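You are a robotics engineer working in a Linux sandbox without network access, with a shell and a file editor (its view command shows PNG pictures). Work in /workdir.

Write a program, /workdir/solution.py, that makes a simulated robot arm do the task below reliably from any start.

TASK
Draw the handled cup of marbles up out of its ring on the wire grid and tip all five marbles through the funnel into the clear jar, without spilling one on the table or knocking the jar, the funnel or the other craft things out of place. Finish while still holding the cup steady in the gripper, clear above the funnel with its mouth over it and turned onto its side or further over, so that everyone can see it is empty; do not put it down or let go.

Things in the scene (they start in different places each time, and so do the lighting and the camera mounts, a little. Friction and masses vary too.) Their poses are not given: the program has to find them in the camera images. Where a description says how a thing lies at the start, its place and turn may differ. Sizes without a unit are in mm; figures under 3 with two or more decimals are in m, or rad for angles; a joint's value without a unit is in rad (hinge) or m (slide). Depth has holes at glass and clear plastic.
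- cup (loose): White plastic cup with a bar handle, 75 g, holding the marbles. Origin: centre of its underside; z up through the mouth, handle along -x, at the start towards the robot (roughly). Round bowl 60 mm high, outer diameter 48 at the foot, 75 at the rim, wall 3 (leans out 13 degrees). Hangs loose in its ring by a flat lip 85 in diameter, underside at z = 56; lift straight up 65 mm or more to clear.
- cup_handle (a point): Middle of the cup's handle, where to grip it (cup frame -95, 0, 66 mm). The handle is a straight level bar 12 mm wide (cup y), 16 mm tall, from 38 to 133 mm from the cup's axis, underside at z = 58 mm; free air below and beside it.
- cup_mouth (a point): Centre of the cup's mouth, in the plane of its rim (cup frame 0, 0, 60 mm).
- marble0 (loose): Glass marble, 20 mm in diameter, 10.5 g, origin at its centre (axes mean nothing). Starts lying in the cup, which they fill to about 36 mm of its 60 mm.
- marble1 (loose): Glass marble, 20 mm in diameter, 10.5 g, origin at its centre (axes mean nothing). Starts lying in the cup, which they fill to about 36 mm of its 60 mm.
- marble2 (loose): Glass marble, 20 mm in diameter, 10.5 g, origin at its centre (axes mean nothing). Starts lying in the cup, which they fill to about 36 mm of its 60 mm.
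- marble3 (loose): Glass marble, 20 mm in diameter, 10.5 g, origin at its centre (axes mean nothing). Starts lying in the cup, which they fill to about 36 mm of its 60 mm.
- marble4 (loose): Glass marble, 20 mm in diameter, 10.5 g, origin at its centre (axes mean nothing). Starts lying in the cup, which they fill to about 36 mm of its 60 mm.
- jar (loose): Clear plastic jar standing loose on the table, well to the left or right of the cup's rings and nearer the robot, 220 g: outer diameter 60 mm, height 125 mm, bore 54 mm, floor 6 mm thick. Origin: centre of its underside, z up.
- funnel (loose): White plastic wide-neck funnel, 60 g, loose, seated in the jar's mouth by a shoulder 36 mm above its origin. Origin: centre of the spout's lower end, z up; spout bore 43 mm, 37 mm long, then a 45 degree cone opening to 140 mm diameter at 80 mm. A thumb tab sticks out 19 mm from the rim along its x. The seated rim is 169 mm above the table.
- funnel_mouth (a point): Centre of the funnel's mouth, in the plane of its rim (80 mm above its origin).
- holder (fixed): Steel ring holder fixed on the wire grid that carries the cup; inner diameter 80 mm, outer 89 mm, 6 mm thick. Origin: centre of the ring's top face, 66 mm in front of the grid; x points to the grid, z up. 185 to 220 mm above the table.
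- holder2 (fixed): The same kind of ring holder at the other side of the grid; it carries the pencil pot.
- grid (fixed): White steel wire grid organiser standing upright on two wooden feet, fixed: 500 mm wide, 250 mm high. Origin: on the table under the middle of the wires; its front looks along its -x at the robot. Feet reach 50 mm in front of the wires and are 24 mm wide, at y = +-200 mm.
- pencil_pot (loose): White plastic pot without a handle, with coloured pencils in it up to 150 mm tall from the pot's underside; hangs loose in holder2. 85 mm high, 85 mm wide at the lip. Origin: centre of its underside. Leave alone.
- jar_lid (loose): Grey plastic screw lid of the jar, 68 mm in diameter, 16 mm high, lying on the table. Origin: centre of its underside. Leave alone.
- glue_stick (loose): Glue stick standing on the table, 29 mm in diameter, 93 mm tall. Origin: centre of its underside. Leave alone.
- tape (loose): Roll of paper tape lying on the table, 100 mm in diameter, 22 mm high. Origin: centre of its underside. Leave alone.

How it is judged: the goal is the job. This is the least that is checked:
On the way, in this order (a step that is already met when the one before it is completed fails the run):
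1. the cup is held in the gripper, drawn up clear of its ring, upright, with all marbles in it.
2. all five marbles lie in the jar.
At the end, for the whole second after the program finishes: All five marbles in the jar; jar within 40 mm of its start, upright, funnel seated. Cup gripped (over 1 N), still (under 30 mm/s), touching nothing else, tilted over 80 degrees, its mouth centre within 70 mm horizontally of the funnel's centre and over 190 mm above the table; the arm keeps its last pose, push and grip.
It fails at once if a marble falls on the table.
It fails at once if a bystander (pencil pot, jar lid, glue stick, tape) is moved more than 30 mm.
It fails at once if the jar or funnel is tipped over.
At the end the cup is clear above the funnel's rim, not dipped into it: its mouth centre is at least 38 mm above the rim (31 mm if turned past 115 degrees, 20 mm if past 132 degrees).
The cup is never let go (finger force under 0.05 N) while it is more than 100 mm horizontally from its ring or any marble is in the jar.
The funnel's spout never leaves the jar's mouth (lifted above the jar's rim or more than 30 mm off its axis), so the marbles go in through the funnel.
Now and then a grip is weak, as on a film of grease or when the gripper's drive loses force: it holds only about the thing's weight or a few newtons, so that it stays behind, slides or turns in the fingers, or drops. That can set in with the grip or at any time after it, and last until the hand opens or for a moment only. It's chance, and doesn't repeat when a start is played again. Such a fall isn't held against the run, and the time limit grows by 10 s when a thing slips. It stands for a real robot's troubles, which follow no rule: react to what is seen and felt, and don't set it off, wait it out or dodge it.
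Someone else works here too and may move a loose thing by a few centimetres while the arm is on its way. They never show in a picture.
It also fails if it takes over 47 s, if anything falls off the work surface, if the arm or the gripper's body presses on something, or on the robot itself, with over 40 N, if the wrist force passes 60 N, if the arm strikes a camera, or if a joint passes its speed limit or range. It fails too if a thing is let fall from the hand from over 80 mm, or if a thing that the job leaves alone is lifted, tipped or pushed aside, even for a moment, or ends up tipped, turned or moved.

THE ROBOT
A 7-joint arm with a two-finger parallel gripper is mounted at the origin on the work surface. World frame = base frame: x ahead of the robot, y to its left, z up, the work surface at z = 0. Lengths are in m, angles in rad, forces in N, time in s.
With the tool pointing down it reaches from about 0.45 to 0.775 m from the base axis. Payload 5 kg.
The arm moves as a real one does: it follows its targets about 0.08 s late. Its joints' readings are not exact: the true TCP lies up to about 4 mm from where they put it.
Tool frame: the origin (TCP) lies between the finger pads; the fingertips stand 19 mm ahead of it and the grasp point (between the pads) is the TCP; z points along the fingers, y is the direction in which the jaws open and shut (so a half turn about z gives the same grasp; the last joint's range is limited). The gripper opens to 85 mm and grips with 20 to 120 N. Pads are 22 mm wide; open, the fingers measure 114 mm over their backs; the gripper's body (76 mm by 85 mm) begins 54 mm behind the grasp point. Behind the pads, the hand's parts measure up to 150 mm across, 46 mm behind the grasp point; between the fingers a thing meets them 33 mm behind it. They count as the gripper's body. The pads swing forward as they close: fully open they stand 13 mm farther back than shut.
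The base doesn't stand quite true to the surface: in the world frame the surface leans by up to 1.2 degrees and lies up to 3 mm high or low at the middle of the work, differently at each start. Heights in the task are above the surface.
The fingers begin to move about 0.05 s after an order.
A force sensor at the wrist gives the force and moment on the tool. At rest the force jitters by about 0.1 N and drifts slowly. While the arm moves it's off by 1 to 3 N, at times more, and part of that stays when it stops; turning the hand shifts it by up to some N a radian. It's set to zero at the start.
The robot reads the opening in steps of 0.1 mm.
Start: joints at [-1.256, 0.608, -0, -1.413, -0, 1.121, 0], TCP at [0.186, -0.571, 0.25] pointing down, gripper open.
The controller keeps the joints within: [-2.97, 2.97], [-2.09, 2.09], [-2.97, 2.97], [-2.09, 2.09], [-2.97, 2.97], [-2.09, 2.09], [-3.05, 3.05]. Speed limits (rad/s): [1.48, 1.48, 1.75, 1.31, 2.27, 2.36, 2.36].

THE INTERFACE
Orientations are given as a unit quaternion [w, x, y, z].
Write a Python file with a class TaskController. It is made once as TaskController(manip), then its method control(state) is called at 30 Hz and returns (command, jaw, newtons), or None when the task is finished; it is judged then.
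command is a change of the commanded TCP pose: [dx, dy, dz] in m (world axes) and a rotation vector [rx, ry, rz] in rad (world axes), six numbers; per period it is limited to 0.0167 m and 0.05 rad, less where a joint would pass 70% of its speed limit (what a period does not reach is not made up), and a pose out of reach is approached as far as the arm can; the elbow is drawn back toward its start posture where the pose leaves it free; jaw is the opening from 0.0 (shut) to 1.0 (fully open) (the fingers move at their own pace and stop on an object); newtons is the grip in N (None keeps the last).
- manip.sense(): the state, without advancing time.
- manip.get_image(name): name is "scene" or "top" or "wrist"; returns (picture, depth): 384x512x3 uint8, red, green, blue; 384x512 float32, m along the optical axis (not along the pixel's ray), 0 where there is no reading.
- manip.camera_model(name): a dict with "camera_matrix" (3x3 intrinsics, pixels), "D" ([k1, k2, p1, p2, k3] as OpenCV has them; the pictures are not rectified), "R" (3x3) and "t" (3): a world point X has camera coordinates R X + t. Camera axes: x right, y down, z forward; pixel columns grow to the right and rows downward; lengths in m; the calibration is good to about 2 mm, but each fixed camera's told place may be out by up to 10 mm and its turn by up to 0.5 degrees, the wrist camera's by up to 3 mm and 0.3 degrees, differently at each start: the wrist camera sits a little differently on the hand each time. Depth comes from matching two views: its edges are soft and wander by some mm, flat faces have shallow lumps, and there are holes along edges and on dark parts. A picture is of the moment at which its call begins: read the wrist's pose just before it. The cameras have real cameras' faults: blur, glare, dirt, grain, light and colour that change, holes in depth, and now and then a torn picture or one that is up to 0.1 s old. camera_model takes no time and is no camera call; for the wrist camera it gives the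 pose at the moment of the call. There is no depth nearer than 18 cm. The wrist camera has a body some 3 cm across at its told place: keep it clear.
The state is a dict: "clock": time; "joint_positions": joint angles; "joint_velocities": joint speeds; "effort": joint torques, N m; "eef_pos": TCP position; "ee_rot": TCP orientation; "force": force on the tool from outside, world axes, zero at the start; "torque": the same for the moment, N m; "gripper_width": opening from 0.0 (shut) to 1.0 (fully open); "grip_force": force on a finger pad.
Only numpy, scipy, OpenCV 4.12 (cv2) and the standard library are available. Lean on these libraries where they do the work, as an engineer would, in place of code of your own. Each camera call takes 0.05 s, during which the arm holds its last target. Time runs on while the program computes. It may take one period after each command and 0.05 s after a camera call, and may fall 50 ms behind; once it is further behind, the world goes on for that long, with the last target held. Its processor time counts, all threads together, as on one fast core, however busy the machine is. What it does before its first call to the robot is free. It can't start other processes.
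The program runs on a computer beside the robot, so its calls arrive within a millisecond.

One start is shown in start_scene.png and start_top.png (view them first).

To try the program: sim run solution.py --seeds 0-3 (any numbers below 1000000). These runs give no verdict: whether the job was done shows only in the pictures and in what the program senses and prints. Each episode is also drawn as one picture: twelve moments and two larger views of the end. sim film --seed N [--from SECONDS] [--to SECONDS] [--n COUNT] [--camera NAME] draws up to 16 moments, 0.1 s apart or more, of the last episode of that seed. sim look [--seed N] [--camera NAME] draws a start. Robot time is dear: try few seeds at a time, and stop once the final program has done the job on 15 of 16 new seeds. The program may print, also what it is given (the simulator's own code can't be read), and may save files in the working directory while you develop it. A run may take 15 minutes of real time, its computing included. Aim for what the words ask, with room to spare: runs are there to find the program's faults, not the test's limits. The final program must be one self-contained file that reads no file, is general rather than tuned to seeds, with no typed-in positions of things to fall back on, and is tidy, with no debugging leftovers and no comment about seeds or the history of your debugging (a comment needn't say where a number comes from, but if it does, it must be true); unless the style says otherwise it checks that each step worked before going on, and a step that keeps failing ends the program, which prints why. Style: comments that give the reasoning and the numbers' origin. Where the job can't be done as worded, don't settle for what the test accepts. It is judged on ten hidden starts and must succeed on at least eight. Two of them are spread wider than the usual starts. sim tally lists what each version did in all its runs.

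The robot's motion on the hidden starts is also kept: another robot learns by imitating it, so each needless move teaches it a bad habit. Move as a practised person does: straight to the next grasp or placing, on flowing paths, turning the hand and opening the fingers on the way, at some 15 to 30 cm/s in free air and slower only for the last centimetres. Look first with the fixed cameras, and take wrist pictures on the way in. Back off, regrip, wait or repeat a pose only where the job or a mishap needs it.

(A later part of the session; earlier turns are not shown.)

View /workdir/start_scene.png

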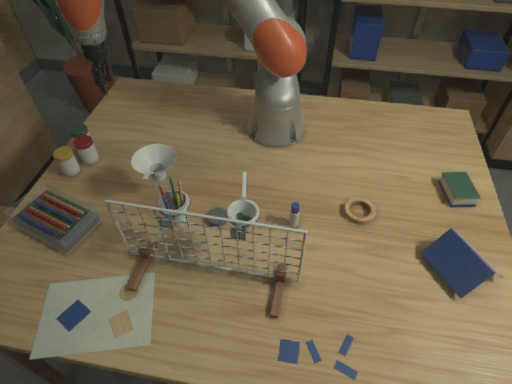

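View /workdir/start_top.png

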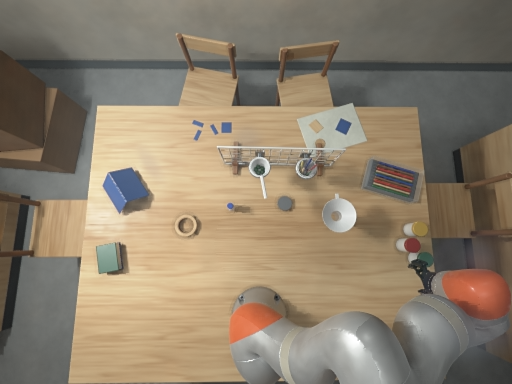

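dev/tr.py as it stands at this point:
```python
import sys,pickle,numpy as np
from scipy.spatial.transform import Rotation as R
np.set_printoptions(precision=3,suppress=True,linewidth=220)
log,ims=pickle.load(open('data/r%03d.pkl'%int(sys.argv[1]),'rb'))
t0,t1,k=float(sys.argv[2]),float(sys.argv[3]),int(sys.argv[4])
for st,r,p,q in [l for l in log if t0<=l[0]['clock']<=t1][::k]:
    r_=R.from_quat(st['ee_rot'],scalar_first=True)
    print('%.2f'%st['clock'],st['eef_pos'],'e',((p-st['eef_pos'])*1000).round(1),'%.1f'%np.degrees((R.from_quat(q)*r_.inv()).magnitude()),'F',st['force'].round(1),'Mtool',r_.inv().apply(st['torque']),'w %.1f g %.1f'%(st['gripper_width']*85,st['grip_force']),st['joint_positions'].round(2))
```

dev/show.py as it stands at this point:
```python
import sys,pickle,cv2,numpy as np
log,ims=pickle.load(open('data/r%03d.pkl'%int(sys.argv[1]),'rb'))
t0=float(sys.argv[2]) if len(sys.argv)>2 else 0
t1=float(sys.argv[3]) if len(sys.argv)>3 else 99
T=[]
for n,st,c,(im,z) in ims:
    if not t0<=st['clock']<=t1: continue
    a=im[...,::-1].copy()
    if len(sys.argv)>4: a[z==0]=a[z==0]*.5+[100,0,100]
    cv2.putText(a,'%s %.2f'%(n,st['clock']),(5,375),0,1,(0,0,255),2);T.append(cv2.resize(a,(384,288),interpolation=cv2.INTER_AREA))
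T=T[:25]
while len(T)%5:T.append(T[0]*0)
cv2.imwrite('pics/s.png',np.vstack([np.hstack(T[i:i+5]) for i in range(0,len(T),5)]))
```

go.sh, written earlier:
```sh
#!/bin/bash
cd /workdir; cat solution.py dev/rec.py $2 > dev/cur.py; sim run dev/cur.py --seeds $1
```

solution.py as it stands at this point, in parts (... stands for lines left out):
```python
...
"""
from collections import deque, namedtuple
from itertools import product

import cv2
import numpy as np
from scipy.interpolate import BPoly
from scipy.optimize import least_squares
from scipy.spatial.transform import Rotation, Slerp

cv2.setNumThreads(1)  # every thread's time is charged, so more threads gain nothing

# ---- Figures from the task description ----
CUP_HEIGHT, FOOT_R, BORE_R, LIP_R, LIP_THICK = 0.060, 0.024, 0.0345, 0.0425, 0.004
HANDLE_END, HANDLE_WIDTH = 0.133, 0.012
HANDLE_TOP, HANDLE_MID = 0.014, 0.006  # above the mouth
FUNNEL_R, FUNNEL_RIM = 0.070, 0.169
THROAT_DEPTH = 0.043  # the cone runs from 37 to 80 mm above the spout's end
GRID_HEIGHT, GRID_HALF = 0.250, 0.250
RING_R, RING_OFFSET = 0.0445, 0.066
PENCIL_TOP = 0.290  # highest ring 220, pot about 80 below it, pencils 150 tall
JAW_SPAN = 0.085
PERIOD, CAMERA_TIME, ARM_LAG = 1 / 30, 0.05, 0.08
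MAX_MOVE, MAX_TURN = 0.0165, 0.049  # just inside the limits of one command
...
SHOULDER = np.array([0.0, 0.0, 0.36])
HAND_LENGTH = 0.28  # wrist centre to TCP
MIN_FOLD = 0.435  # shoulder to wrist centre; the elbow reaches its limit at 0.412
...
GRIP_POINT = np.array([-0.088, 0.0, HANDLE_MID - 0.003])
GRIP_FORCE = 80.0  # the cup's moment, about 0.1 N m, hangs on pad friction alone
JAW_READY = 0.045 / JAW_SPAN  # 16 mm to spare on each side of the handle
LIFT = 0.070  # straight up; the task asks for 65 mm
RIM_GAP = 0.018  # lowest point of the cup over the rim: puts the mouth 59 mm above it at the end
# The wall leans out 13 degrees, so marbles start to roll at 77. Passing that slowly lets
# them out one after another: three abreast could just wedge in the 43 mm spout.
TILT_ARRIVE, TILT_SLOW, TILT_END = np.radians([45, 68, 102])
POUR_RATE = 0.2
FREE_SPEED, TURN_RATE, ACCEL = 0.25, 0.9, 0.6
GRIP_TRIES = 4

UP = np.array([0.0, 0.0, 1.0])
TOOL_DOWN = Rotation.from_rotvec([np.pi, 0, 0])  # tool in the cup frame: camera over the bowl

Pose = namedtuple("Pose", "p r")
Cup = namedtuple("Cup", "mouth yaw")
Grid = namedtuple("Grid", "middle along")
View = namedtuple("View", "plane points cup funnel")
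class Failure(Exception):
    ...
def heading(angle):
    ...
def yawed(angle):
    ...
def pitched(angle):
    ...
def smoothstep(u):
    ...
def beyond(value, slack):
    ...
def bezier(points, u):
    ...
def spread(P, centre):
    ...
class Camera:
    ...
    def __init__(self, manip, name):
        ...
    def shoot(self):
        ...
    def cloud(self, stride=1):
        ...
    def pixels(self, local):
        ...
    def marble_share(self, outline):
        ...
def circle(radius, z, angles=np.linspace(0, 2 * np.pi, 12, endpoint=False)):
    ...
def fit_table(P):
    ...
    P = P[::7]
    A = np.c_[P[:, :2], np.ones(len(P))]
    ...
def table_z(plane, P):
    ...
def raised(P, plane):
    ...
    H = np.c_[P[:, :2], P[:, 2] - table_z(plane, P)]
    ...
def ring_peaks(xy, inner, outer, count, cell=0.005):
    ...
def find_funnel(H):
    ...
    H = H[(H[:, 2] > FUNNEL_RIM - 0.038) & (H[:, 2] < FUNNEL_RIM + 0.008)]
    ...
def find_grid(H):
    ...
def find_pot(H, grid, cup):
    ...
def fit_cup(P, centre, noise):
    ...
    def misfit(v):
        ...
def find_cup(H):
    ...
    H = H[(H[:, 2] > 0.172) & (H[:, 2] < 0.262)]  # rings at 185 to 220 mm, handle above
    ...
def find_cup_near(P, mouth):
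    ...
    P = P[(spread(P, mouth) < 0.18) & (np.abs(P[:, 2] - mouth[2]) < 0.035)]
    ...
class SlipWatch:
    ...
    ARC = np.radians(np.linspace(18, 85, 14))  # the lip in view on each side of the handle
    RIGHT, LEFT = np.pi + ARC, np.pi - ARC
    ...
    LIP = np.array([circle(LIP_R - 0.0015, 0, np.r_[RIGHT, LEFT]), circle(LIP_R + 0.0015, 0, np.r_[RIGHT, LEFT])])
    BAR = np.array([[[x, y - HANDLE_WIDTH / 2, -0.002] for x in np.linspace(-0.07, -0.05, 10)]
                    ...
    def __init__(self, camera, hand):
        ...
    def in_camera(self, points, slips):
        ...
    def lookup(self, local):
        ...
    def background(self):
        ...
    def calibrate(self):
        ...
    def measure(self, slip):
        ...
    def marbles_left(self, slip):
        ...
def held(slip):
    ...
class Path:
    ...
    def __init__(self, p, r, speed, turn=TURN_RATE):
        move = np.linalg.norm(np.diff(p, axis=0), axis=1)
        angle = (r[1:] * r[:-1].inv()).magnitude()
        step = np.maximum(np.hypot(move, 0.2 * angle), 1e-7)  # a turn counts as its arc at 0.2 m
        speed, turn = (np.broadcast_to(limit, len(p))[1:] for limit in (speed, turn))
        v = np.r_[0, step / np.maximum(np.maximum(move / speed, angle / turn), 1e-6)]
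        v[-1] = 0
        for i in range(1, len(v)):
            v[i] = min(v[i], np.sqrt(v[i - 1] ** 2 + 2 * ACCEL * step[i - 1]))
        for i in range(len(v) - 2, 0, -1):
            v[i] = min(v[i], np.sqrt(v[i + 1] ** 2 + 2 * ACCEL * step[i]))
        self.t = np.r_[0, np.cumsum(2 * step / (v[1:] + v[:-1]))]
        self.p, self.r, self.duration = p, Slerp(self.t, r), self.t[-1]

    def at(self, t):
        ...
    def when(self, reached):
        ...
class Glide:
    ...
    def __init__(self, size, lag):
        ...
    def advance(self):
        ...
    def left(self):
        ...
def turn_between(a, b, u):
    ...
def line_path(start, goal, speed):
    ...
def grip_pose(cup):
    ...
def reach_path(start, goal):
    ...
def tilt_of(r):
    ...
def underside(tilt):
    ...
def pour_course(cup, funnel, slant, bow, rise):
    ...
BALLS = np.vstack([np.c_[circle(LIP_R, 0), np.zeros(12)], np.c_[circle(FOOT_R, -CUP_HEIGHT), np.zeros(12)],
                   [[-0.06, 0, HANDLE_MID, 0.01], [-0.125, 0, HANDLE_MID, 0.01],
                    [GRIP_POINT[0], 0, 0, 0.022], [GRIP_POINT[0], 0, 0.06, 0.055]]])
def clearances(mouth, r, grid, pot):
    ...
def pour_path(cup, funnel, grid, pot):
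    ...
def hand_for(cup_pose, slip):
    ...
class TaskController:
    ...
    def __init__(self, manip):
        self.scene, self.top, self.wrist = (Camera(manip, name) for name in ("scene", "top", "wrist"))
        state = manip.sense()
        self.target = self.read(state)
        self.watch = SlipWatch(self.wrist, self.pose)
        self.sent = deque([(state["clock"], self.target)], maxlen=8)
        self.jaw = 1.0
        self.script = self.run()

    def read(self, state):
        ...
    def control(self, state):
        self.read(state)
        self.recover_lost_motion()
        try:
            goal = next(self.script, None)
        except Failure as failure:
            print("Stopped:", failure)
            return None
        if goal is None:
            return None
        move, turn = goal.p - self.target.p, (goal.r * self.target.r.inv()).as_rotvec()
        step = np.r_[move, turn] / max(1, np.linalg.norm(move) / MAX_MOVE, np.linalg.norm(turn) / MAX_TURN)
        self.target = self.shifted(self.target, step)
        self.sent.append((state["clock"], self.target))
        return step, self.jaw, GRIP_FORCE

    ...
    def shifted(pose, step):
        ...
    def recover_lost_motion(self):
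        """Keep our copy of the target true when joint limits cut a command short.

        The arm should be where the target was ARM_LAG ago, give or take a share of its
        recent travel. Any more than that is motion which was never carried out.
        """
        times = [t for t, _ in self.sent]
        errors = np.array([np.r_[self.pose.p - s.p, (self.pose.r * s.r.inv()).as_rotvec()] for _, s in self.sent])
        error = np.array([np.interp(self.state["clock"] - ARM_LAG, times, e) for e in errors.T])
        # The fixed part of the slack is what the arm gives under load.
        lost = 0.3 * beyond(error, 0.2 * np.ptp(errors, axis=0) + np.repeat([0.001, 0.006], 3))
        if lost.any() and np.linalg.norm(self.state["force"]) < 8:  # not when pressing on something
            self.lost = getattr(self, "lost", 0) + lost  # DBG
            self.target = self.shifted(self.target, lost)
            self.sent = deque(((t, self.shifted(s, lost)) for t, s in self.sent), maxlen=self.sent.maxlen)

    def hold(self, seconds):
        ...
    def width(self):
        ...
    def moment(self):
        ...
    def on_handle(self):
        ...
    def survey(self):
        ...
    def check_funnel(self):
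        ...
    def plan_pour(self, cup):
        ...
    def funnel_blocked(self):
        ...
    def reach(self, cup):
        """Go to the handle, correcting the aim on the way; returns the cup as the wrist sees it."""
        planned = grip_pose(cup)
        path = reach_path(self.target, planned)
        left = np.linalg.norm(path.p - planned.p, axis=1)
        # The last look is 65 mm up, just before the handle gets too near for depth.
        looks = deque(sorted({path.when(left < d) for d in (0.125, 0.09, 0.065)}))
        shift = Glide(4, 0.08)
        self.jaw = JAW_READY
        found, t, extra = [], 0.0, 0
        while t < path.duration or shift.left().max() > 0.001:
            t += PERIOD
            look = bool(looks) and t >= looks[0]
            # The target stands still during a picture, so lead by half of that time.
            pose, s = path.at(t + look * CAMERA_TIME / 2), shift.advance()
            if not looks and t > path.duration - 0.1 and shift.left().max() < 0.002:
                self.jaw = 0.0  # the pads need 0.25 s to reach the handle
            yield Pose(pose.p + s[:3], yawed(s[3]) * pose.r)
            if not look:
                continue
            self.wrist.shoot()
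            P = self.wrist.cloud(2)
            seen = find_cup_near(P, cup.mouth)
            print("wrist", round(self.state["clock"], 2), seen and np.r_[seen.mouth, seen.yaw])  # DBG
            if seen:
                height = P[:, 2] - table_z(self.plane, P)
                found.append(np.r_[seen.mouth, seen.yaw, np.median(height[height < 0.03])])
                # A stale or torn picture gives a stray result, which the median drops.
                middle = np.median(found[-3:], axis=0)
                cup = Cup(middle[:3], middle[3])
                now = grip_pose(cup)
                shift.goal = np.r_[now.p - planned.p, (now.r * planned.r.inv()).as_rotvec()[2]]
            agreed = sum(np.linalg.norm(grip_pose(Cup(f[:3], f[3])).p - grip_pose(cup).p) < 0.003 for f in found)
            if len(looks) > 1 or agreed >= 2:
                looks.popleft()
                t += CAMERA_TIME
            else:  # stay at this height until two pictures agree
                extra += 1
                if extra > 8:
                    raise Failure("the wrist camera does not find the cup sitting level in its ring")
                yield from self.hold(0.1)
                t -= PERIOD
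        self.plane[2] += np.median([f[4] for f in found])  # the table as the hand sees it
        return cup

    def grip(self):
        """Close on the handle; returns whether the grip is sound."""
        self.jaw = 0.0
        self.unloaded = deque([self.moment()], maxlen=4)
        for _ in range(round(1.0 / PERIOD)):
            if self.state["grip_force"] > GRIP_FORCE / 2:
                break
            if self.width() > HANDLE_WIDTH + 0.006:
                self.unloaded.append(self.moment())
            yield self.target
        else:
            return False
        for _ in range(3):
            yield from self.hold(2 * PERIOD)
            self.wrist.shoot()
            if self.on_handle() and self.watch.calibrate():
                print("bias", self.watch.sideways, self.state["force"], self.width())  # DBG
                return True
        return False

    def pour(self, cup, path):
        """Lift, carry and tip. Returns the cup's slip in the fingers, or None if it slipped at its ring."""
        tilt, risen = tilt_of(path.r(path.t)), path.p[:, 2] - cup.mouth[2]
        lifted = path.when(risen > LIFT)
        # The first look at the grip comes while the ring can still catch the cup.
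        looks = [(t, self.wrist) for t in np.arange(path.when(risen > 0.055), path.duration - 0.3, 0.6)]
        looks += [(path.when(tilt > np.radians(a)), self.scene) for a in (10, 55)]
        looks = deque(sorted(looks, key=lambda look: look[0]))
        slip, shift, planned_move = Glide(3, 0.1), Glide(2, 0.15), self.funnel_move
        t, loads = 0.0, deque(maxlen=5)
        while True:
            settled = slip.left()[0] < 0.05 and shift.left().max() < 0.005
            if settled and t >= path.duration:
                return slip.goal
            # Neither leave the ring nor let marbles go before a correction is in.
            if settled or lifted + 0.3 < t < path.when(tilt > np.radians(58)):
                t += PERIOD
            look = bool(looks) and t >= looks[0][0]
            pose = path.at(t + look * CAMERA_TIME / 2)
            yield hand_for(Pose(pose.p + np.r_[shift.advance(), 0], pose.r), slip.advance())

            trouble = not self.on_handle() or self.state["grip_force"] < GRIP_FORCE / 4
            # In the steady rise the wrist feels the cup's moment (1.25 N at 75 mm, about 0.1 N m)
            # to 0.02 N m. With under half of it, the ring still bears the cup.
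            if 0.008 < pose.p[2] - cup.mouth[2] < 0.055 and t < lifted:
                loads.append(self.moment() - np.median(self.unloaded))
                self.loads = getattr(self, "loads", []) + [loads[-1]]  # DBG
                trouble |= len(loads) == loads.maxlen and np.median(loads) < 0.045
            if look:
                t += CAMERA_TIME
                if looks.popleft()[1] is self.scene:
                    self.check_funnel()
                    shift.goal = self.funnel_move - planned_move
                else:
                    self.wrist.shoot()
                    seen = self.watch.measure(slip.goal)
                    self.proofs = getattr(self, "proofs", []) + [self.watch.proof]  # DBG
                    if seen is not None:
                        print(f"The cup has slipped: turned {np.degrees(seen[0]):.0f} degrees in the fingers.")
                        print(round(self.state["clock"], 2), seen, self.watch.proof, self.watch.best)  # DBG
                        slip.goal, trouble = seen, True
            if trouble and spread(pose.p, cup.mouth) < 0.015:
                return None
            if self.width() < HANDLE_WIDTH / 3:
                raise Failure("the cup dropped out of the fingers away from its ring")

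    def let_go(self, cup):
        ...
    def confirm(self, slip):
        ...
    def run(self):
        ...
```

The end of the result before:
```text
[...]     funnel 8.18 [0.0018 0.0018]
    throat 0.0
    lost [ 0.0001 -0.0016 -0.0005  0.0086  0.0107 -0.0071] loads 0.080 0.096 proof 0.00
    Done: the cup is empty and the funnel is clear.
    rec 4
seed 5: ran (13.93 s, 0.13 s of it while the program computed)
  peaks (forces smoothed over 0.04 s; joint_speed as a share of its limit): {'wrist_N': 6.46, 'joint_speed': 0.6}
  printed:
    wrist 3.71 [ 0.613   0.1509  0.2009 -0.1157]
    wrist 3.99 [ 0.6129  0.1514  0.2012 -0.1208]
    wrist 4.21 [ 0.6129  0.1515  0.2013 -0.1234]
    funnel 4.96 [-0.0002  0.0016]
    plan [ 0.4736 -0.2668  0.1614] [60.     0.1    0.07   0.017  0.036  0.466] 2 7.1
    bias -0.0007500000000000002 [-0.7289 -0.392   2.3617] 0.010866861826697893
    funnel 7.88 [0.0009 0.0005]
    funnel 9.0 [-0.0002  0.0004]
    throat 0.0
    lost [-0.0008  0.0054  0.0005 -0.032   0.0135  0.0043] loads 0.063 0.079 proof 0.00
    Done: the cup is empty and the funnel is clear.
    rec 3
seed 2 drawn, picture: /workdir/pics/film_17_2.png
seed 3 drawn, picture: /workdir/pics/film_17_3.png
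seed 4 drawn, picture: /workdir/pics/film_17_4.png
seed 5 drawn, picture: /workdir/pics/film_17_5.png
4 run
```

```bash
cd /workdir; python dev/tr.py 5 4.3 6 1 | cut -c1-125; python dev/tr.py 5 7.7 9.0 1 | cut -c1-125; python dev/show.py 5 3.5
```

View /workdir/pics/film_17_3.png

```text
4.33 [ 0.477 -0.053  0.209] e [-0.  -0.1 -4.3] 0.0 F [-0.  -0.3 -1.3] Mtool [-0.014  0.009 -0.001] w 43.6 g 0.0 [-0.3   0.43 
4.36 [ 0.477 -0.053  0.207] e [ 0.  -0.1 -3. ] 0.0 F [-0.2 -0.6 -1.2] Mtool [-0.011 -0.009  0.006] w 39.1 g 0.0 [-0.3   0.43 
4.39 [ 0.477 -0.053  0.206] e [ 0.1 -0.1 -1.5] 0.0 F [-0.4 -0.3 -0.8] Mtool [-0.016 -0.006  0.007] w 34.3 g 0.0 [-0.29  0.43 
4.47 [ 0.477 -0.053  0.204] e [ 0.1 -0.2  0.6] 0.0 F [-0.3  0.1 -0.4] Mtool [-0.006  0.001  0.003] w 21.8 g 0.0 [-0.29  0.44 
4.51 [ 0.477 -0.053  0.204] e [ 0.1 -0.1  0.8] 0.0 F [-0.3 -0.1 -0.1] Mtool [-0.002 -0.001  0.009] w 16.9 g 0.0 [-0.29  0.44 
4.54 [ 0.477 -0.053  0.204] e [ 0.  -0.1  0.9] 0.0 F [-0.6 -0.3  0.3] Mtool [-0.019 -0.007 -0.067] w 11.9 g 3.6 [-0.29  0.44 
4.58 [ 0.477 -0.053  0.204] e [ 0.  -0.1  0.9] 0.0 F [-0.8 -0.3  2.8] Mtool [-0.059  0.022  0.031] w 10.8 g 78.9 [-0.29  0.44
4.61 [ 0.477 -0.053  0.204] e [-0.  -0.1  0.9] 0.0 F [-0.9 -0.2  2.8] Mtool [ 0.015 -0.052  0.001] w 10.8 g 78.8 [-0.28  0.44
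4.64 [ 0.477 -0.053  0.204] e [-0.  -0.1  1.8] 0.0 F [-1.3 -0.2  2.6] Mtool [ 0.001 -0.063  0.005] w 10.8 g 78.8 [-0.28  0.44
4.72 [ 0.477 -0.053  0.204] e [-0.  -0.1  2.6] 0.0 F [-0.7 -0.2  1.5] Mtool [-0.016  0.009  0.024] w 10.8 g 78.8 [-0.28  0.44
4.76 [ 0.477 -0.053  0.204] e [ 0.  -0.1  3.7] 0.0 F [-0.2  0.3 -1.5] Mtool [ 0.029 -0.035 -0.011] w 10.8 g 78.3 [-0.28  0.44
4.79 [ 0.477 -0.053  0.204] e [ 0.1 -0.1  5.3] 0.0 F [-0.2  0.1 -1.7] Mtool [ 0.01  -0.043 -0.008] w 10.8 g 78.0 [-0.28  0.43
4.83 [ 0.477 -0.053  0.205] e [ 0.1 -0.1  7. ] 0.0 F [-0.2  0.3 -1.7] Mtool [0.01  0.022 0.009] w 11.6 g 24.0 [-0.28  0.43  0
4.86 [ 0.477 -0.053  0.207] e [ 0.1 -0.1  5.6] 0.0 F [-0.1  0.2 -1.8] Mtool [-0.006  0.031 -0.018] w 11.8 g 7.8 [-0.27  0.43 
4.89 [ 0.477 -0.053  0.209] e [ 0.1 -0.1  3.7] 0.0 F [-0.2  0.4  0.1] Mtool [ 0.006 -0.015  0.012] w 11.9 g 4.1 [-0.27  0.43 
4.92 [ 0.477 -0.053  0.21 ] e [-0.  -0.1  2.1] 0.0 F [-0.  -0.1  0.5] Mtool [ 0.017  0.013 -0.003] w 11.9 g 3.6 [-0.27  0.42 
4.96 [ 0.477 -0.053  0.211] e [-0.1 -0.1  1.3] 0.0 F [-0.2 -0.1  0.3] Mtool [ 0.026 -0.017 -0.009] w 11.9 g 3.3 [-0.27  0.42 
4.99 [ 0.477 -0.053  0.211] e [-0.1 -0.1  0.5] 0.0 F [-0.5 -0.  -0.3] Mtool [ 0.022  0.001 -0.   ] w 11.9 g 3.3 [-0.27  0.42 
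5.03 [ 0.477 -0.053  0.212] e [-0.1 -0.1 -0.6] 0.0 F [-0.2 -0.1 -0.4] Mtool [ 0.024  0.017 -0.005] w 11.9 g 3.2 [-0.27  0.42 
5.06 [ 0.477 -0.053  0.212] e [-0.1 -0.1 -2.2] 0.0 F [-0.2 -0.1  0.6] Mtool [ 0.023  0.01  -0.002] w 11.9 g 3.3 [-0.27  0.42 
5.09 [ 0.477 -0.053  0.211] e [-0.1 -0.1 -3.8] 0.0 F [-0.2 -0.2  1.1] Mtool [ 0.034 -0.003 -0.005] w 11.9 g 3.3 [-0.26  0.42 
5.12 [ 0.477 -0.053  0.21 ] e [-0.1 -0.1 -4.6] 0.0 F [0.1 0.1 1.1] Mtool [ 0.071  0.003 -0.013] w 11.9 g 3.4 [-0.26  0.42  0.
5.16 [ 0.477 -0.053  0.209] e [-0.1 -0.1 -4.2] 0.0 F [-0.  -0.1  0.4] Mtool [ 0.055 -0.014 -0.008] w 11.9 g 3.4 [-0.26  0.43 
5.19 [ 0.477 -0.053  0.207] e [-0.1 -0.1 -2.9] 0.0 F [-0.1  0.3  0. ] Mtool [ 0.072  0.004 -0.013] w 11.9 g 3.3 [-0.26  0.43 
5.22 [ 0.477 -0.053  0.206] e [-0.  -0.1 -1.5] 0.0 F [-0.2 -0.1 -0.7] Mtool [ 0.079  0.006 -0.026] w 11.9 g 3.3 [-0.26  0.43 
5.26 [ 0.477 -0.053  0.205] e [ 0.  -0.2 -0.4] 0.0 F [ 0.   0.1 -0.7] Mtool [ 0.068 -0.006 -0.005] w 11.9 g 3.3 [-0.25  0.43 
5.29 [ 0.477 -0.053  0.204] e [ 0.1 -0.2  0.2] 0.0 F [-0.1  0.3 -0.7] Mtool [ 0.081 -0.016 -0.008] w 11.9 g 3.3 [-0.25  0.43 
5.33 [ 0.477 -0.053  0.204] e [ 0.1 -0.2  0.5] 0.0 F [-0.   0.3 -0.1] Mtool [ 0.075 -0.001 -0.01 ] w 11.9 g 3.3 [-0.25  0.43 
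5.36 [ 0.477 -0.053  0.204] e [ 0.  -0.2  0.6] 0.0 F [-0.2  0.  -0.2] Mtool [-0.012 -0.02  -0.004] w 13.1 g 0.0 [-0.25  0.43 
5.39 [ 0.477 -0.053  0.204] e [ 0.  -0.1  0.6] 0.0 F [-0.3 -0.  -0.1] Mtool [-0.018 -0.008  0.001] w 17.7 g 0.0 [-0.25  0.43 
5.42 [ 0.477 -0.053  0.204] e [ 0.  -0.1  0.6] 0.0 F [-0.3  0.2 -0.1] Mtool [-0.024  0.004  0.006] w 22.7 g 0.0 [-0.25  0.43 
5.46 [ 0.477 -0.053  0.204] e [ 0.  -0.1  0.6] 0.0 F [-0.2 -0.1  0. ] Mtool [-0.003 -0.003  0.003] w 27.6 g 0.0 [-0.25  0.43 
5.49 [ 0.477 -0.053  0.204] e [ 0.  -0.1  0.6] 0.0 F [-0.2  0.  -0.2] Mtool [0.002 0.007 0.003] w 32.6 g 0.0 [-0.24  0.43  0.
5.53 [ 0.477 -0.053  0.204] e [ 0.  -0.1  0.6] 0.0 F [ 0.  -0.1 -0.1] Mtool [-0.02   0.006  0.013] w 37.6 g 0.0 [-0.24  0.43 
5.56 [ 0.477 -0.053  0.204] e [ 0.  -0.1  0.6] 0.0 F [-0.2  0.1 -0.1] Mtool [-0.012 -0.001 -0.004] w 42.5 g 0.0 [-0.24  0.43 
5.59 [ 0.477 -0.053  0.204] e [ 0.  -0.1  0.6] 0.0 F [-0.2 -0.  -0.2] Mtool [ 0.011 -0.009 -0.008] w 44.7 g 0.0 [-0.24  0.43 
5.62 [ 0.477 -0.053  0.204] e [ 0.  -0.1  0.6] 0.0 F [-0.1 -0.1 -0.2] Mtool [-0.007 -0.013  0.01 ] w 44.9 g 0.0 [-0.24  0.43 
5.66 [ 0.477 -0.053  0.204] e [-0.  -0.1  1.6] 0.0 F [-0.2 -0.1 -0.2] Mtool [-0.011  0.009  0.005] w 44.9 g 0.0 [-0.24  0.43 
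5.69 [ 0.477 -0.053  0.204] e [ 0.  -0.1  2.5] 0.0 F [-0.3  0.  -0.9] Mtool [-0.008  0.004  0.006] w 45.1 g 0.0 [-0.24  0.43 
5.72 [ 0.477 -0.053  0.204] e [ 0.1 -0.1  3.4] 0.0 F [-0.  -0.3 -0.5] Mtool [-0.011 -0.002 -0.005] w 45.1 g 0.0 [-0.24  0.43 
5.76 [ 0.477 -0.053  0.205] e [ 0.1 -0.1  5.1] 0.0 F [ 0.   0.1 -0.4] Mtool [-0.019 -0.013  0.008] w 45.1 g 0.0 [-0.23  0.43 
5.79 [ 0.477 -0.053  0.206] e [ 0.1 -0.1  7.2] 0.0 F [-0.2  0.  -1.3] Mtool [-0.006  0.003 -0.01 ] w 45.1 g 0.0 [-0.23  0.43 
5.83 [ 0.477 -0.053  0.207] e [ 0.1 -0.1  9.5] 0.0 F [ 0.1  0.1 -1.7] Mtool [-0.021  0.003  0.008] w 45.1 g 0.0 [-0.23  0.43 
5.86 [ 0.477 -0.053  0.209] e [ 0.1 -0.1 11.8] 0.0 F [-0.3 -0.1 -1.7] Mtool [-0.008  0.003  0.013] w 45.1 g 0.0 [-0.23  0.42 
5.89 [ 0.477 -0.053  0.212] e [ 0.1 -0.1 14.1] 0.0 F [-0.6  0.5 -1.5] Mtool [-0.016 -0.006 -0.008] w 45.1 g 0.0 [-0.23  0.42 
5.92 [ 0.477 -0.053  0.215] e [ 0.1 -0.1 16.3] 0.0 F [-0.8  0.5 -1.6] Mtool [-0.006 -0.004  0.005] w 45.1 g 0.0 [-0.23  0.41 
5.96 [ 0.477 -0.053  0.219] e [ 0.1 -0.1 18.5] 0.0 F [ 0.  -0.1 -1.5] Mtool [-0.012 -0.007  0.006] w 45.1 g 0.0 [-0.23  0.41 
5.99 [ 0.477 -0.053  0.224] e [ 0.1 -0.1 20.4] 0.0 F [-0.7  0.3 -1.5] Mtool [-0.003 -0.002 -0.006] w 45.1 g 0.0 [-0.23  0.4  
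7.71 [ 0.477 -0.054  0.208] e [-0.  -0.1 -3.4] 0.0 F [-0.2 -0.1 -1.1] Mtool [-0.019  0.009 -0.009] w 43.6 g 0.0 [-0.18  0.42 
7.74 [ 0.477 -0.054  0.206] e [ 0.1 -0.1 -2. ] 0.0 F [-0.3 -0.3 -1.2] Mtool [-0.012 -0.003 -0.014] w 39.1 g 0.0 [-0.18  0.43 
7.78 [ 0.477 -0.054  0.205] e [ 0.1 -0.2 -0.6] 0.0 F [-0.4 -0.5 -1.3] Mtool [ 0.014 -0.016 -0.001] w 34.3 g 0.0 [-0.18  0.43 
7.86 [ 0.477 -0.054  0.203] e [ 0.1 -0.1  1. ] 0.0 F [-0.4 -0.1 -0.6] Mtool [-0.023  0.009 -0.001] w 21.8 g 0.0 [-0.18  0.43 
7.89 [ 0.477 -0.054  0.203] e [ 0.1 -0.1  1.2] 0.0 F [-0.3  0.1 -0.5] Mtool [-0.003  0.006 -0.006] w 16.9 g 0.0 [-0.18  0.43 
7.92 [ 0.477 -0.054  0.203] e [ 0.  -0.1  1.2] 0.0 F [-0.3 -0.7  0.1] Mtool [-0.02  -0.013 -0.039] w 11.9 g 2.7 [-0.18  0.43 
7.96 [ 0.477 -0.054  0.203] e [-0.  -0.1  1.2] 0.0 F [-0.8 -0.5  2.5] Mtool [-0.042 -0.004  0.014] w 10.8 g 78.8 [-0.18  0.43
7.99 [ 0.477 -0.054  0.203] e [-0.  -0.1  1.2] 0.0 F [-0.7 -0.1  2.3] Mtool [ 0.019 -0.055  0.016] w 10.8 g 78.8 [-0.18  0.43
8.03 [ 0.477 -0.054  0.203] e [-0.  -0.1  2.1] 0.0 F [-0.8 -0.   2.5] Mtool [ 0.011 -0.058  0.001] w 10.8 g 78.8 [-0.18  0.43
8.11 [ 0.477 -0.054  0.203] e [ 0.  -0.1  3. ] 0.0 F [-0.4 -0.2  1.5] Mtool [-0.006  0.008  0.013] w 10.8 g 78.8 [-0.18  0.43
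8.14 [ 0.477 -0.054  0.203] e [ 0.  -0.1  4. ] 0.0 F [-0.  -0.  -1.6] Mtool [-0.008 -0.008  0.017] w 10.8 g 78.5 [-0.18  0.43
8.18 [ 0.477 -0.054  0.204] e [ 0.1 -0.1  5.6] 0.0 F [-0.2 -0.2 -2.5] Mtool [ 0.004 -0.106 -0.   ] w 10.8 g 78.3 [-0.17  0.43
8.21 [ 0.477 -0.054  0.205] e [ 0.1 -0.1  7.2] 0.0 F [-0.6 -0.3 -2.8] Mtool [-0.001 -0.104 -0.004] w 10.8 g 78.3 [-0.17  0.43
8.24 [ 0.477 -0.054  0.207] e [ 0.1 -0.1  8.4] 0.0 F [-0.3 -0.  -2.7] Mtool [-0.019 -0.091 -0.002] w 10.8 g 78.3 [-0.17  0.42
8.28 [ 0.477 -0.054  0.209] e [ 0.2 -0.1  9.1] 0.0 F [-0.6  0.3 -2.1] Mtool [-0.024 -0.09  -0.009] w 10.8 g 78.3 [-0.17  0.42
8.31 [ 0.477 -0.054  0.211] e [ 0.1 -0.1  9.4] 0.0 F [-0.4 -0.  -1.6] Mtool [-0.02  -0.09  -0.008] w 10.8 g 78.3 [-0.17  0.42
8.34 [ 0.477 -0.054  0.213] e [ 0.1 -0.1  9.6] 0.0 F [-0.2 -0.3 -1.6] Mtool [-0.009 -0.101 -0.007] w 10.8 g 78.3 [-0.17  0.41
8.38 [ 0.477 -0.054  0.216] e [ 0.1 -0.1  9.7] 0.0 F [-0.2 -0.2 -1.4] Mtool [-0.022 -0.089  0.004] w 10.8 g 78.3 [-0.17  0.41
8.41 [ 0.477 -0.054  0.219] e [ 0.1 -0.1  9.8] 0.0 F [-0.1 -0.6 -1.5] Mtool [-0.004 -0.088  0.019] w 10.8 g 78.3 [-0.17  0.41
8.44 [ 0.477 -0.054  0.221] e [ 0.1 -0.1 10.1] 0.0 F [-0.   0.1 -1.4] Mtool [-0.01  -0.092  0.02 ] w 10.8 g 78.3 [-0.17  0.4 
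8.47 [ 0.477 -0.054  0.224] e [ 0.1 -0.1 10.4] 0.0 F [-0.2 -0.2 -1.3] Mtool [-0.014 -0.088 -0.002] w 10.8 g 78.3 [-0.17  0.4 
8.51 [ 0.477 -0.054  0.227] e [ 0.1 -0.1 10.8] 0.0 F [ 0.1 -0.2 -1.6] Mtool [-0.022 -0.097  0.005] w 10.8 g 78.3 [-0.17  0.39
8.54 [ 0.477 -0.054  0.23 ] e [ 0.1 -0.1 11.3] 0.0 F [-0.  -0.2 -1.8] Mtool [ 0.004 -0.089 -0.   ] w 10.8 g 78.3 [-0.17  0.39
8.57 [ 0.477 -0.054  0.233] e [ 0.1 -0.1 11.8] 0.0 F [ 0.3 -0.2 -1.7] Mtool [-0.01  -0.084  0.004] w 10.8 g 78.3 [-0.17  0.38
8.61 [ 0.477 -0.054  0.236] e [ 0.1 -0.1 12.3] 0.0 F [ 0.  -0.1 -1.9] Mtool [-0.007 -0.094 -0.004] w 10.8 g 78.3 [-0.17  0.38
8.64 [ 0.477 -0.054  0.239] e [ 0.1 -0.1 12.9] 0.0 F [-0.5  0.2 -1.7] Mtool [-0.015 -0.087 -0.013] w 10.8 g 78.3 [-0.17  0.38
8.68 [ 0.477 -0.054  0.243] e [ 0.1 -0.1 13.4] 0.0 F [-0.1  0.1 -1.6] Mtool [-0.013 -0.097  0.002] w 10.8 g 78.2 [-0.17  0.37
8.71 [ 0.477 -0.054  0.246] e [ 0.1 -0.1 17.4] 0.0 F [ 0.1  0.  -2.1] Mtool [-0.02  -0.093 -0.006] w 10.8 g 78.3 [-0.17  0.37
8.74 [ 0.477 -0.054  0.25 ] e [ 0.1 -0.1 21.7] 0.0 F [-0.1  0.3 -4. ] Mtool [ 0.006 -0.093 -0.003] w 10.8 g 78.3 [-0.17  0.36
8.82 [ 0.477 -0.054  0.261] e [-0.1 -0.3 16.3] 0.0 F [-0.1  0.  -3.1] Mtool [-0.015 -0.043 -0.005] w 10.8 g 78.3 [-0.17  0.35
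8.86 [ 0.477 -0.054  0.264] e [ 0.2 -1.9 17.3] 0.2 F [-0.5 -0.1 -4.8] Mtool [-0.01  -0.117 -0.002] w 10.8 g 78.2 [-0.17  0.34
8.89 [ 0.477 -0.054  0.27 ] e [ 0.5 -5.1 16.1] 0.5 F [-0.1  0.9 -2.3] Mtool [ 0.044 -0.121 -0.004] w 10.8 g 78.2 [-0.17  0.33
8.93 [ 0.477 -0.055  0.275] e [ 0.7 -8.6 13.3] 1.0 F [ 0.1  1.7 -0.5] Mtool [ 0.138 -0.106 -0.016] w 10.8 g 78.3 [-0.17  0.33
8.96 [ 0.477 -0.056  0.28 ] e [  0.8 -11.4  10. ] 1.6 F [0.4 2.4 0.3] Mtool [ 0.153 -0.118  0.001] w 10.8 g 78.3 [-0.17  0.32
8.99 [ 0.477 -0.059  0.284] e [  1.  -13.2   7. ] 2.2 F [0.3 1.7 0.8] Mtool [ 0.112 -0.105 -0.019] w 10.8 g 78.3 [-0.17  0.32
```

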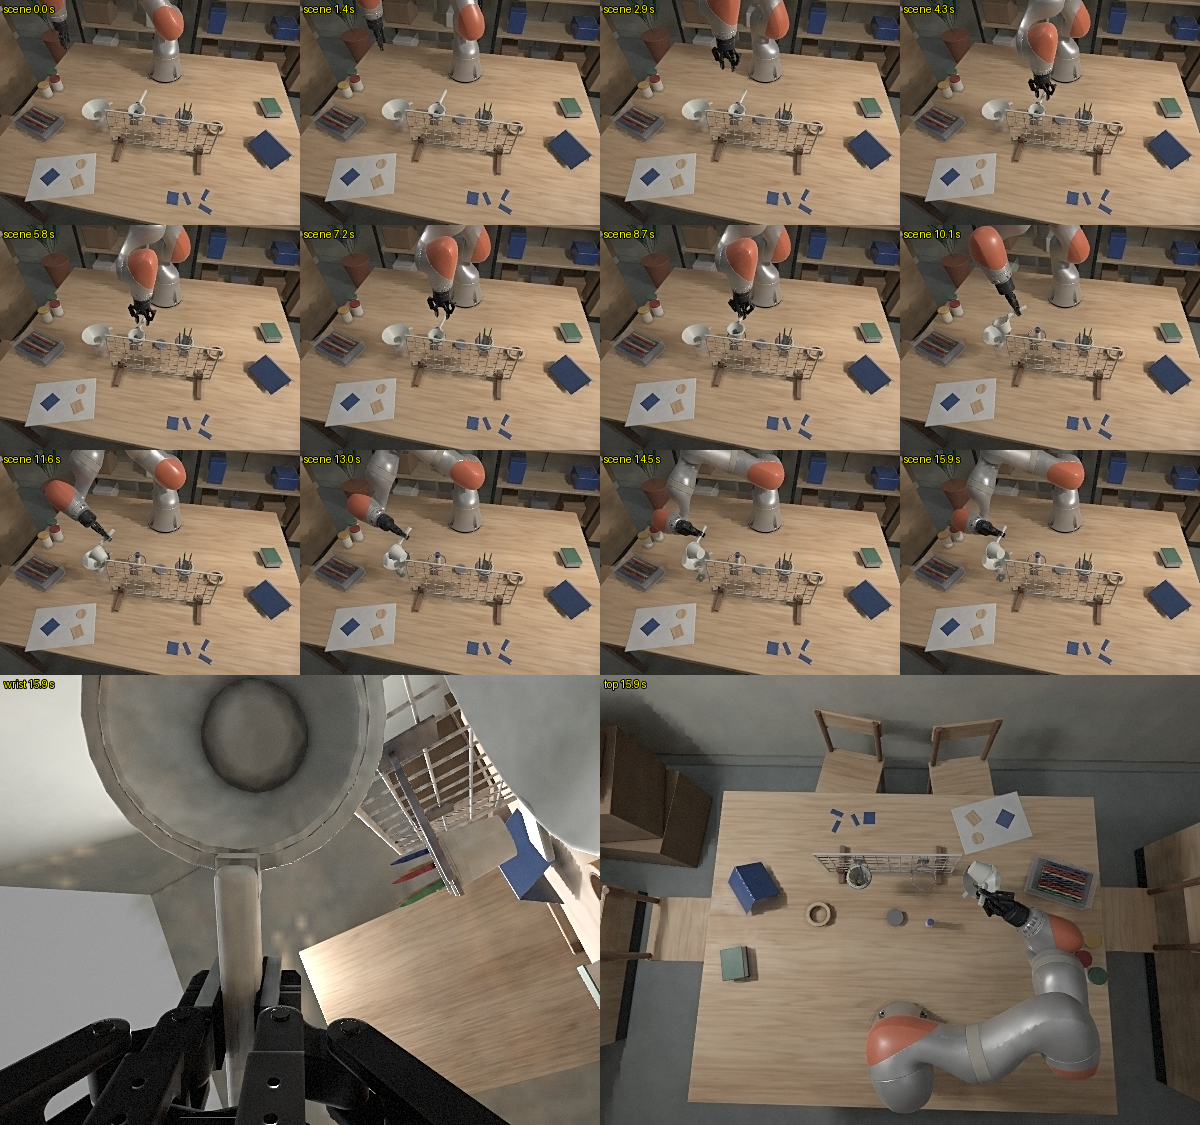

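```bash
cd /workdir; cat > dev/e.py <<'E'
import sys,pickle,numpy as np
np.set_printoptions(precision=2,suppress=True,linewidth=220)
log,ims=pickle.load(open('data/r%03d.pkl'%int(sys.argv[1]),'rb'))
c=np.array(log[0][2])-log[0][1][0][:3]
for st,r,p,q in log[:135]:
    c=c+r[0][:3]
    if st['clock']<.5 or st['clock']>3.9: print('%.2f'%st['clock'],r[0][:3]*1e3,(c-p)*1e3,(p-st['eef_pos'])*1e3,st['eef_pos']*1e3)
E
python dev/e.py 5
```

```text
0.05 [0.7  1.23 0.71] [0. 0. 0.] [0.7  1.23 0.71] [ 185.77 -570.5   250.32]
0.47 [0.7  1.23 0.71] [0. 0. 0.] [1.35 2.42 1.4 ] [ 185.83 -570.46  250.34]
3.92 [-0.01  0.02 -2.98] [ 0.    0.13 -0.92] [-0.04 -0.02 -9.4 ] [477.28 -53.29 243.17]
3.96 [-0.01  0.02 -2.9 ] [ 0.    0.13 -0.92] [-0.04 -0.04 -9.12] [477.27 -53.25 240.  ]
3.99 [-0.    0.01 -2.81] [ 0.    0.13 -0.92] [-0.04 -0.06 -8.85] [477.26 -53.22 236.92]
4.03 [-0.    0.01 -2.73] [ 0.    0.13 -0.92] [-0.02 -0.07 -8.55] [477.24 -53.19 233.87]
4.06 [-0.    0.01 -2.68] [ 0.    0.13 -0.92] [-0.01 -0.09 -8.29] [477.23 -53.17 230.94]
4.09 [-0.    0.01 -2.67] [ 0.    0.13 -0.92] [-0.01 -0.1  -8.11] [477.22 -53.15 228.09]
4.12 [-0.    0.   -2.67] [ 0.    0.13 -0.92] [-0.  -0.1 -8. ] [477.22 -53.14 225.32]
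4.16 [-0.    0.   -2.67] [ 0.    0.13 -0.92] [-0.01 -0.11 -7.95] [477.22 -53.13 222.6 ]
4.19 [-0.    0.   -2.67] [ 0.    0.13 -0.92] [-0.01 -0.12 -7.93] [477.22 -53.12 219.92]
4.22 [-0.    0.   -2.61] [ 0.    0.13 -0.92] [-0.01 -0.12 -7.87] [477.23 -53.11 217.24]
4.26 [-0.    0.   -2.19] [ 0.    0.13 -0.92] [-0.01 -0.12 -7.39] [477.22 -53.11 214.57]
4.29 [-0.    0.   -1.12] [ 0.    0.13 -0.92] [-0.01 -0.12 -5.87] [477.22 -53.11 211.93]
4.33 [-0.   0.  -0.9] [ 0.    0.13 -0.92] [-0.03 -0.14 -4.31] [477.25 -53.09 209.48]
4.36 [-0.    0.   -0.77] [ 0.    0.13 -0.92] [ 0.02 -0.14 -3.03] [477.19 -53.1  207.43]
4.39 [0. 0. 0.] [ 0.    0.13 -0.92] [ 0.07 -0.14 -1.5 ] [477.14 -53.09 205.89]
4.47 [0. 0. 0.] [ 0.    0.13 -0.92] [ 0.09 -0.15  0.56] [477.12 -53.08 203.84]
4.51 [0. 0. 0.] [ 0.    0.13 -0.92] [ 0.07 -0.15  0.79] [477.14 -53.08 203.6 ]
4.54 [0. 0. 0.] [ 0.    0.13 -0.92] [ 0.05 -0.15  0.88] [477.17 -53.08 203.52]
4.58 [0. 0. 0.] [ 0.    0.13 -0.92] [ 0.   -0.14  0.88] [477.21 -53.09 203.51]
4.61 [0. 0. 0.] [ 0.    0.13 -0.92] [-0.02 -0.13  0.87] [477.24 -53.1  203.53]
4.64 [-0.   0.   0.9] [ 0.    0.13 -0.92] [-0.02 -0.12  1.76] [477.24 -53.11 203.53]
4.72 [0.   0.   1.06] [ 0.    0.13 -0.75] [-0.   -0.12  2.63] [477.21 -53.11 203.56]
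4.76 [0.   0.   1.41] [ 0.    0.13 -0.63] [ 0.03 -0.14  3.68] [477.19 -53.09 203.8 ]
4.79 [0.   0.   2.25] [ 0.    0.13 -0.63] [ 0.07 -0.14  5.35] [477.15 -53.09 204.38]
4.83 [0.   0.   2.62] [ 0.    0.13 -0.63] [ 0.09 -0.14  7.01] [477.13 -53.09 205.34]
4.86 [0. 0. 0.] [ 0.    0.13 -0.63] [ 0.1  -0.14  5.56] [477.11 -53.09 206.79]
4.89 [0. 0. 0.] [ 0.    0.13 -0.63] [ 0.09 -0.13  3.68] [477.12 -53.1  208.67]
4.92 [0. 0. 0.] [ 0.    0.13 -0.63] [-0.01 -0.12  2.12] [477.22 -53.11 210.23]
4.96 [0. 0. 0.] [ 0.    0.13 -0.63] [-0.08 -0.12  1.25] [477.3  -53.11 211.1 ]
4.99 [ 0.    0.   -0.34] [ 0.    0.13 -0.63] [-0.08 -0.12  0.53] [477.29 -53.11 211.48]
5.03 [ 0.    0.   -0.99] [ 0.    0.13 -0.63] [-0.06 -0.12 -0.61] [477.27 -53.11 211.63]
5.06 [ 0.    0.   -1.66] [ 0.    0.13 -0.63] [-0.09 -0.13 -2.22] [477.31 -53.1  211.57]
5.09 [ 0.  0. -2.] [ 0.    0.13 -0.63] [-0.08 -0.13 -3.82] [477.3  -53.1  211.17]
5.12 [ 0.    0.   -1.65] [ 0.    0.13 -0.63] [-0.1  -0.13 -4.58] [477.31 -53.1  210.29]
5.16 [ 0.    0.   -0.98] [ 0.    0.13 -0.63] [-0.11 -0.13 -4.2 ] [477.33 -53.1  208.92]
```

```bash
cd /workdir; python - <<'E'
s=open('solution.py').read()
s=s.replace('''        self.scene, self.top, self.wrist =''','''        self.manip = manip
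        self.scene, self.top, self.wrist =''')
s=s.replace('''self.sent.append((state["clock"], self.target))''','''self.sent.append((self.manip.sense()["clock"], self.target))  # later than `state` after a picture''')
s=s.replace("np.repeat([0.001, 0.006], 3)","np.repeat([0.0007, 0.005], 3)")
s=s.replace('''        move = np.linalg.norm(np.diff(p, axis=0), axis=1)
        angle = (r[1:] * r[:-1].inv()).magnitude()
        step = np.maximum(np.hypot(move, 0.2 * angle), 1e-7)  # a turn counts as its arc at 0.2 m
''','''        moves, turns = np.diff(p, axis=0), (r[1:] * r[:-1].inv()).as_rotvec()
        move, angle = np.linalg.norm(moves, axis=1), np.linalg.norm(turns, axis=1)
        step = np.maximum(np.hypot(move, 0.2 * angle), 1e-7)  # a turn counts as its arc at 0.2 m
        course = np.c_[moves, 0.2 * turns] / step[:, None]
        bend = uniform_filter1d(np.linalg.norm(np.diff(course, axis=0), axis=1) / step[1:], 5)
''')
s=s.replace('''        v[-1] = 0
''','''        v[1:-1] = np.minimum(v[1:-1], np.sqrt(BEND_ACCEL / np.maximum(bend, 1e-6)))
        v[-1] = 0
''')
s=s.replace("FREE_SPEED, TURN_RATE, ACCEL = 0.25, 0.9, 0.6","FREE_SPEED, TURN_RATE = 0.25, 0.9\nACCEL, BEND_ACCEL = 0.6, 1.0  # along and across the path: gentle enough not to stir the marbles")
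s=s.replace("from scipy.optimize","from scipy.ndimage import uniform_filter1d\nfrom scipy.optimize")
s=s.replace('''            look = bool(looks) and t >= looks[0][0]
''','''            # While the grip is in doubt, look at it every few periods.
            if wary and self.state["clock"] > last_look + 0.15:
                looks.appendleft((t, self.wrist))
            look = bool(looks) and t >= looks[0][0]
''')
s=s.replace("t, loads = 0.0, deque(maxlen=5)","t, loads, wary, last_look = 0.0, deque(maxlen=5), False, 0.0")
s=s.replace('''                    self.wrist.shoot()
                    seen = self.watch''','''                    self.wrist.shoot()
                    wary, last_look = False, self.state["clock"]
                    seen = self.watch''')
s=s.replace('''            if trouble and spread(''','''            wary |= trouble
            if trouble and spread(''')
open('solution.py','w').write(s)
E
cat > dev/inj.py <<'E'

# ---- dev fault injector: slacken the jaws for a while once the cup is under way
_Rec = TaskController
import json as _js
class TaskController(_Rec):
    def __init__(s,m):
        super().__init__(m); s._t0=None; s._cfg=_js.load(open('/workdir/dev/inj.json')); s._done=False
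    def control(s, st):
        r=super().control(st)
        if r is None: return r
        c=s._cfg
        if s._t0 is None and st['grip_force']>40: s._t0=st['clock']
        if s._t0 is not None and not s._done:
            dt=st['clock']-s._t0-c['at']
            if r[1]>.3 or dt>c['dur']: s._done=True
            elif dt>0:
                return r[0],c['w']/85,r[2] if c.get('hard') else 20
        return r
E
echo '{"at":1.7,"dur":30,"w":11.85}' > dev/inj.json; dev/go.sh 2 dev/inj.py
```

```text
seed 2: ran (13.37 s, 0.12 s of it while the program computed)
  peaks (forces smoothed over 0.04 s; joint_speed as a share of its limit): {'wrist_N': 7.48, 'joint_speed': 0.68}
  printed:
    wrist 2.91 [ 0.6346 -0.087   0.1902  0.2512]
    wrist 3.19 [ 0.6348 -0.0864  0.1903  0.2479]
    wrist 3.41 [ 0.635  -0.0861  0.1905  0.2473]
    funnel 4.16 [ 0.0001 -0.0007]
    plan [0.5343 0.3674 0.1741] [60.     0.16   0.     0.02   0.065  0.463] 2 7.3
    bias -0.0002500000000000002 [-0.0869 -0.1277  2.1794] 0.01076135831381733
    The cup has slipped: turned 57 degrees in the fingers.
    6.56 [ 0.9948 -0.004   0.    ] 0.79714286 (np.float32(0.6657143), np.float32(0.9595238))
    funnel 7.29 [ 0.0003 -0.    ]
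    funnel 8.44 [-0.0028 -0.0016]
    throat 0.0
    lost [ 0.0922 -0.0211  0.0427  1.2745  1.3742 -0.2941] loads 0.090 0.110 proof 0.80
    Done: the cup is empty and the funnel is clear.
    rec 6
seed 2 drawn, picture: /workdir/pics/film_18_2.png
1 run
```

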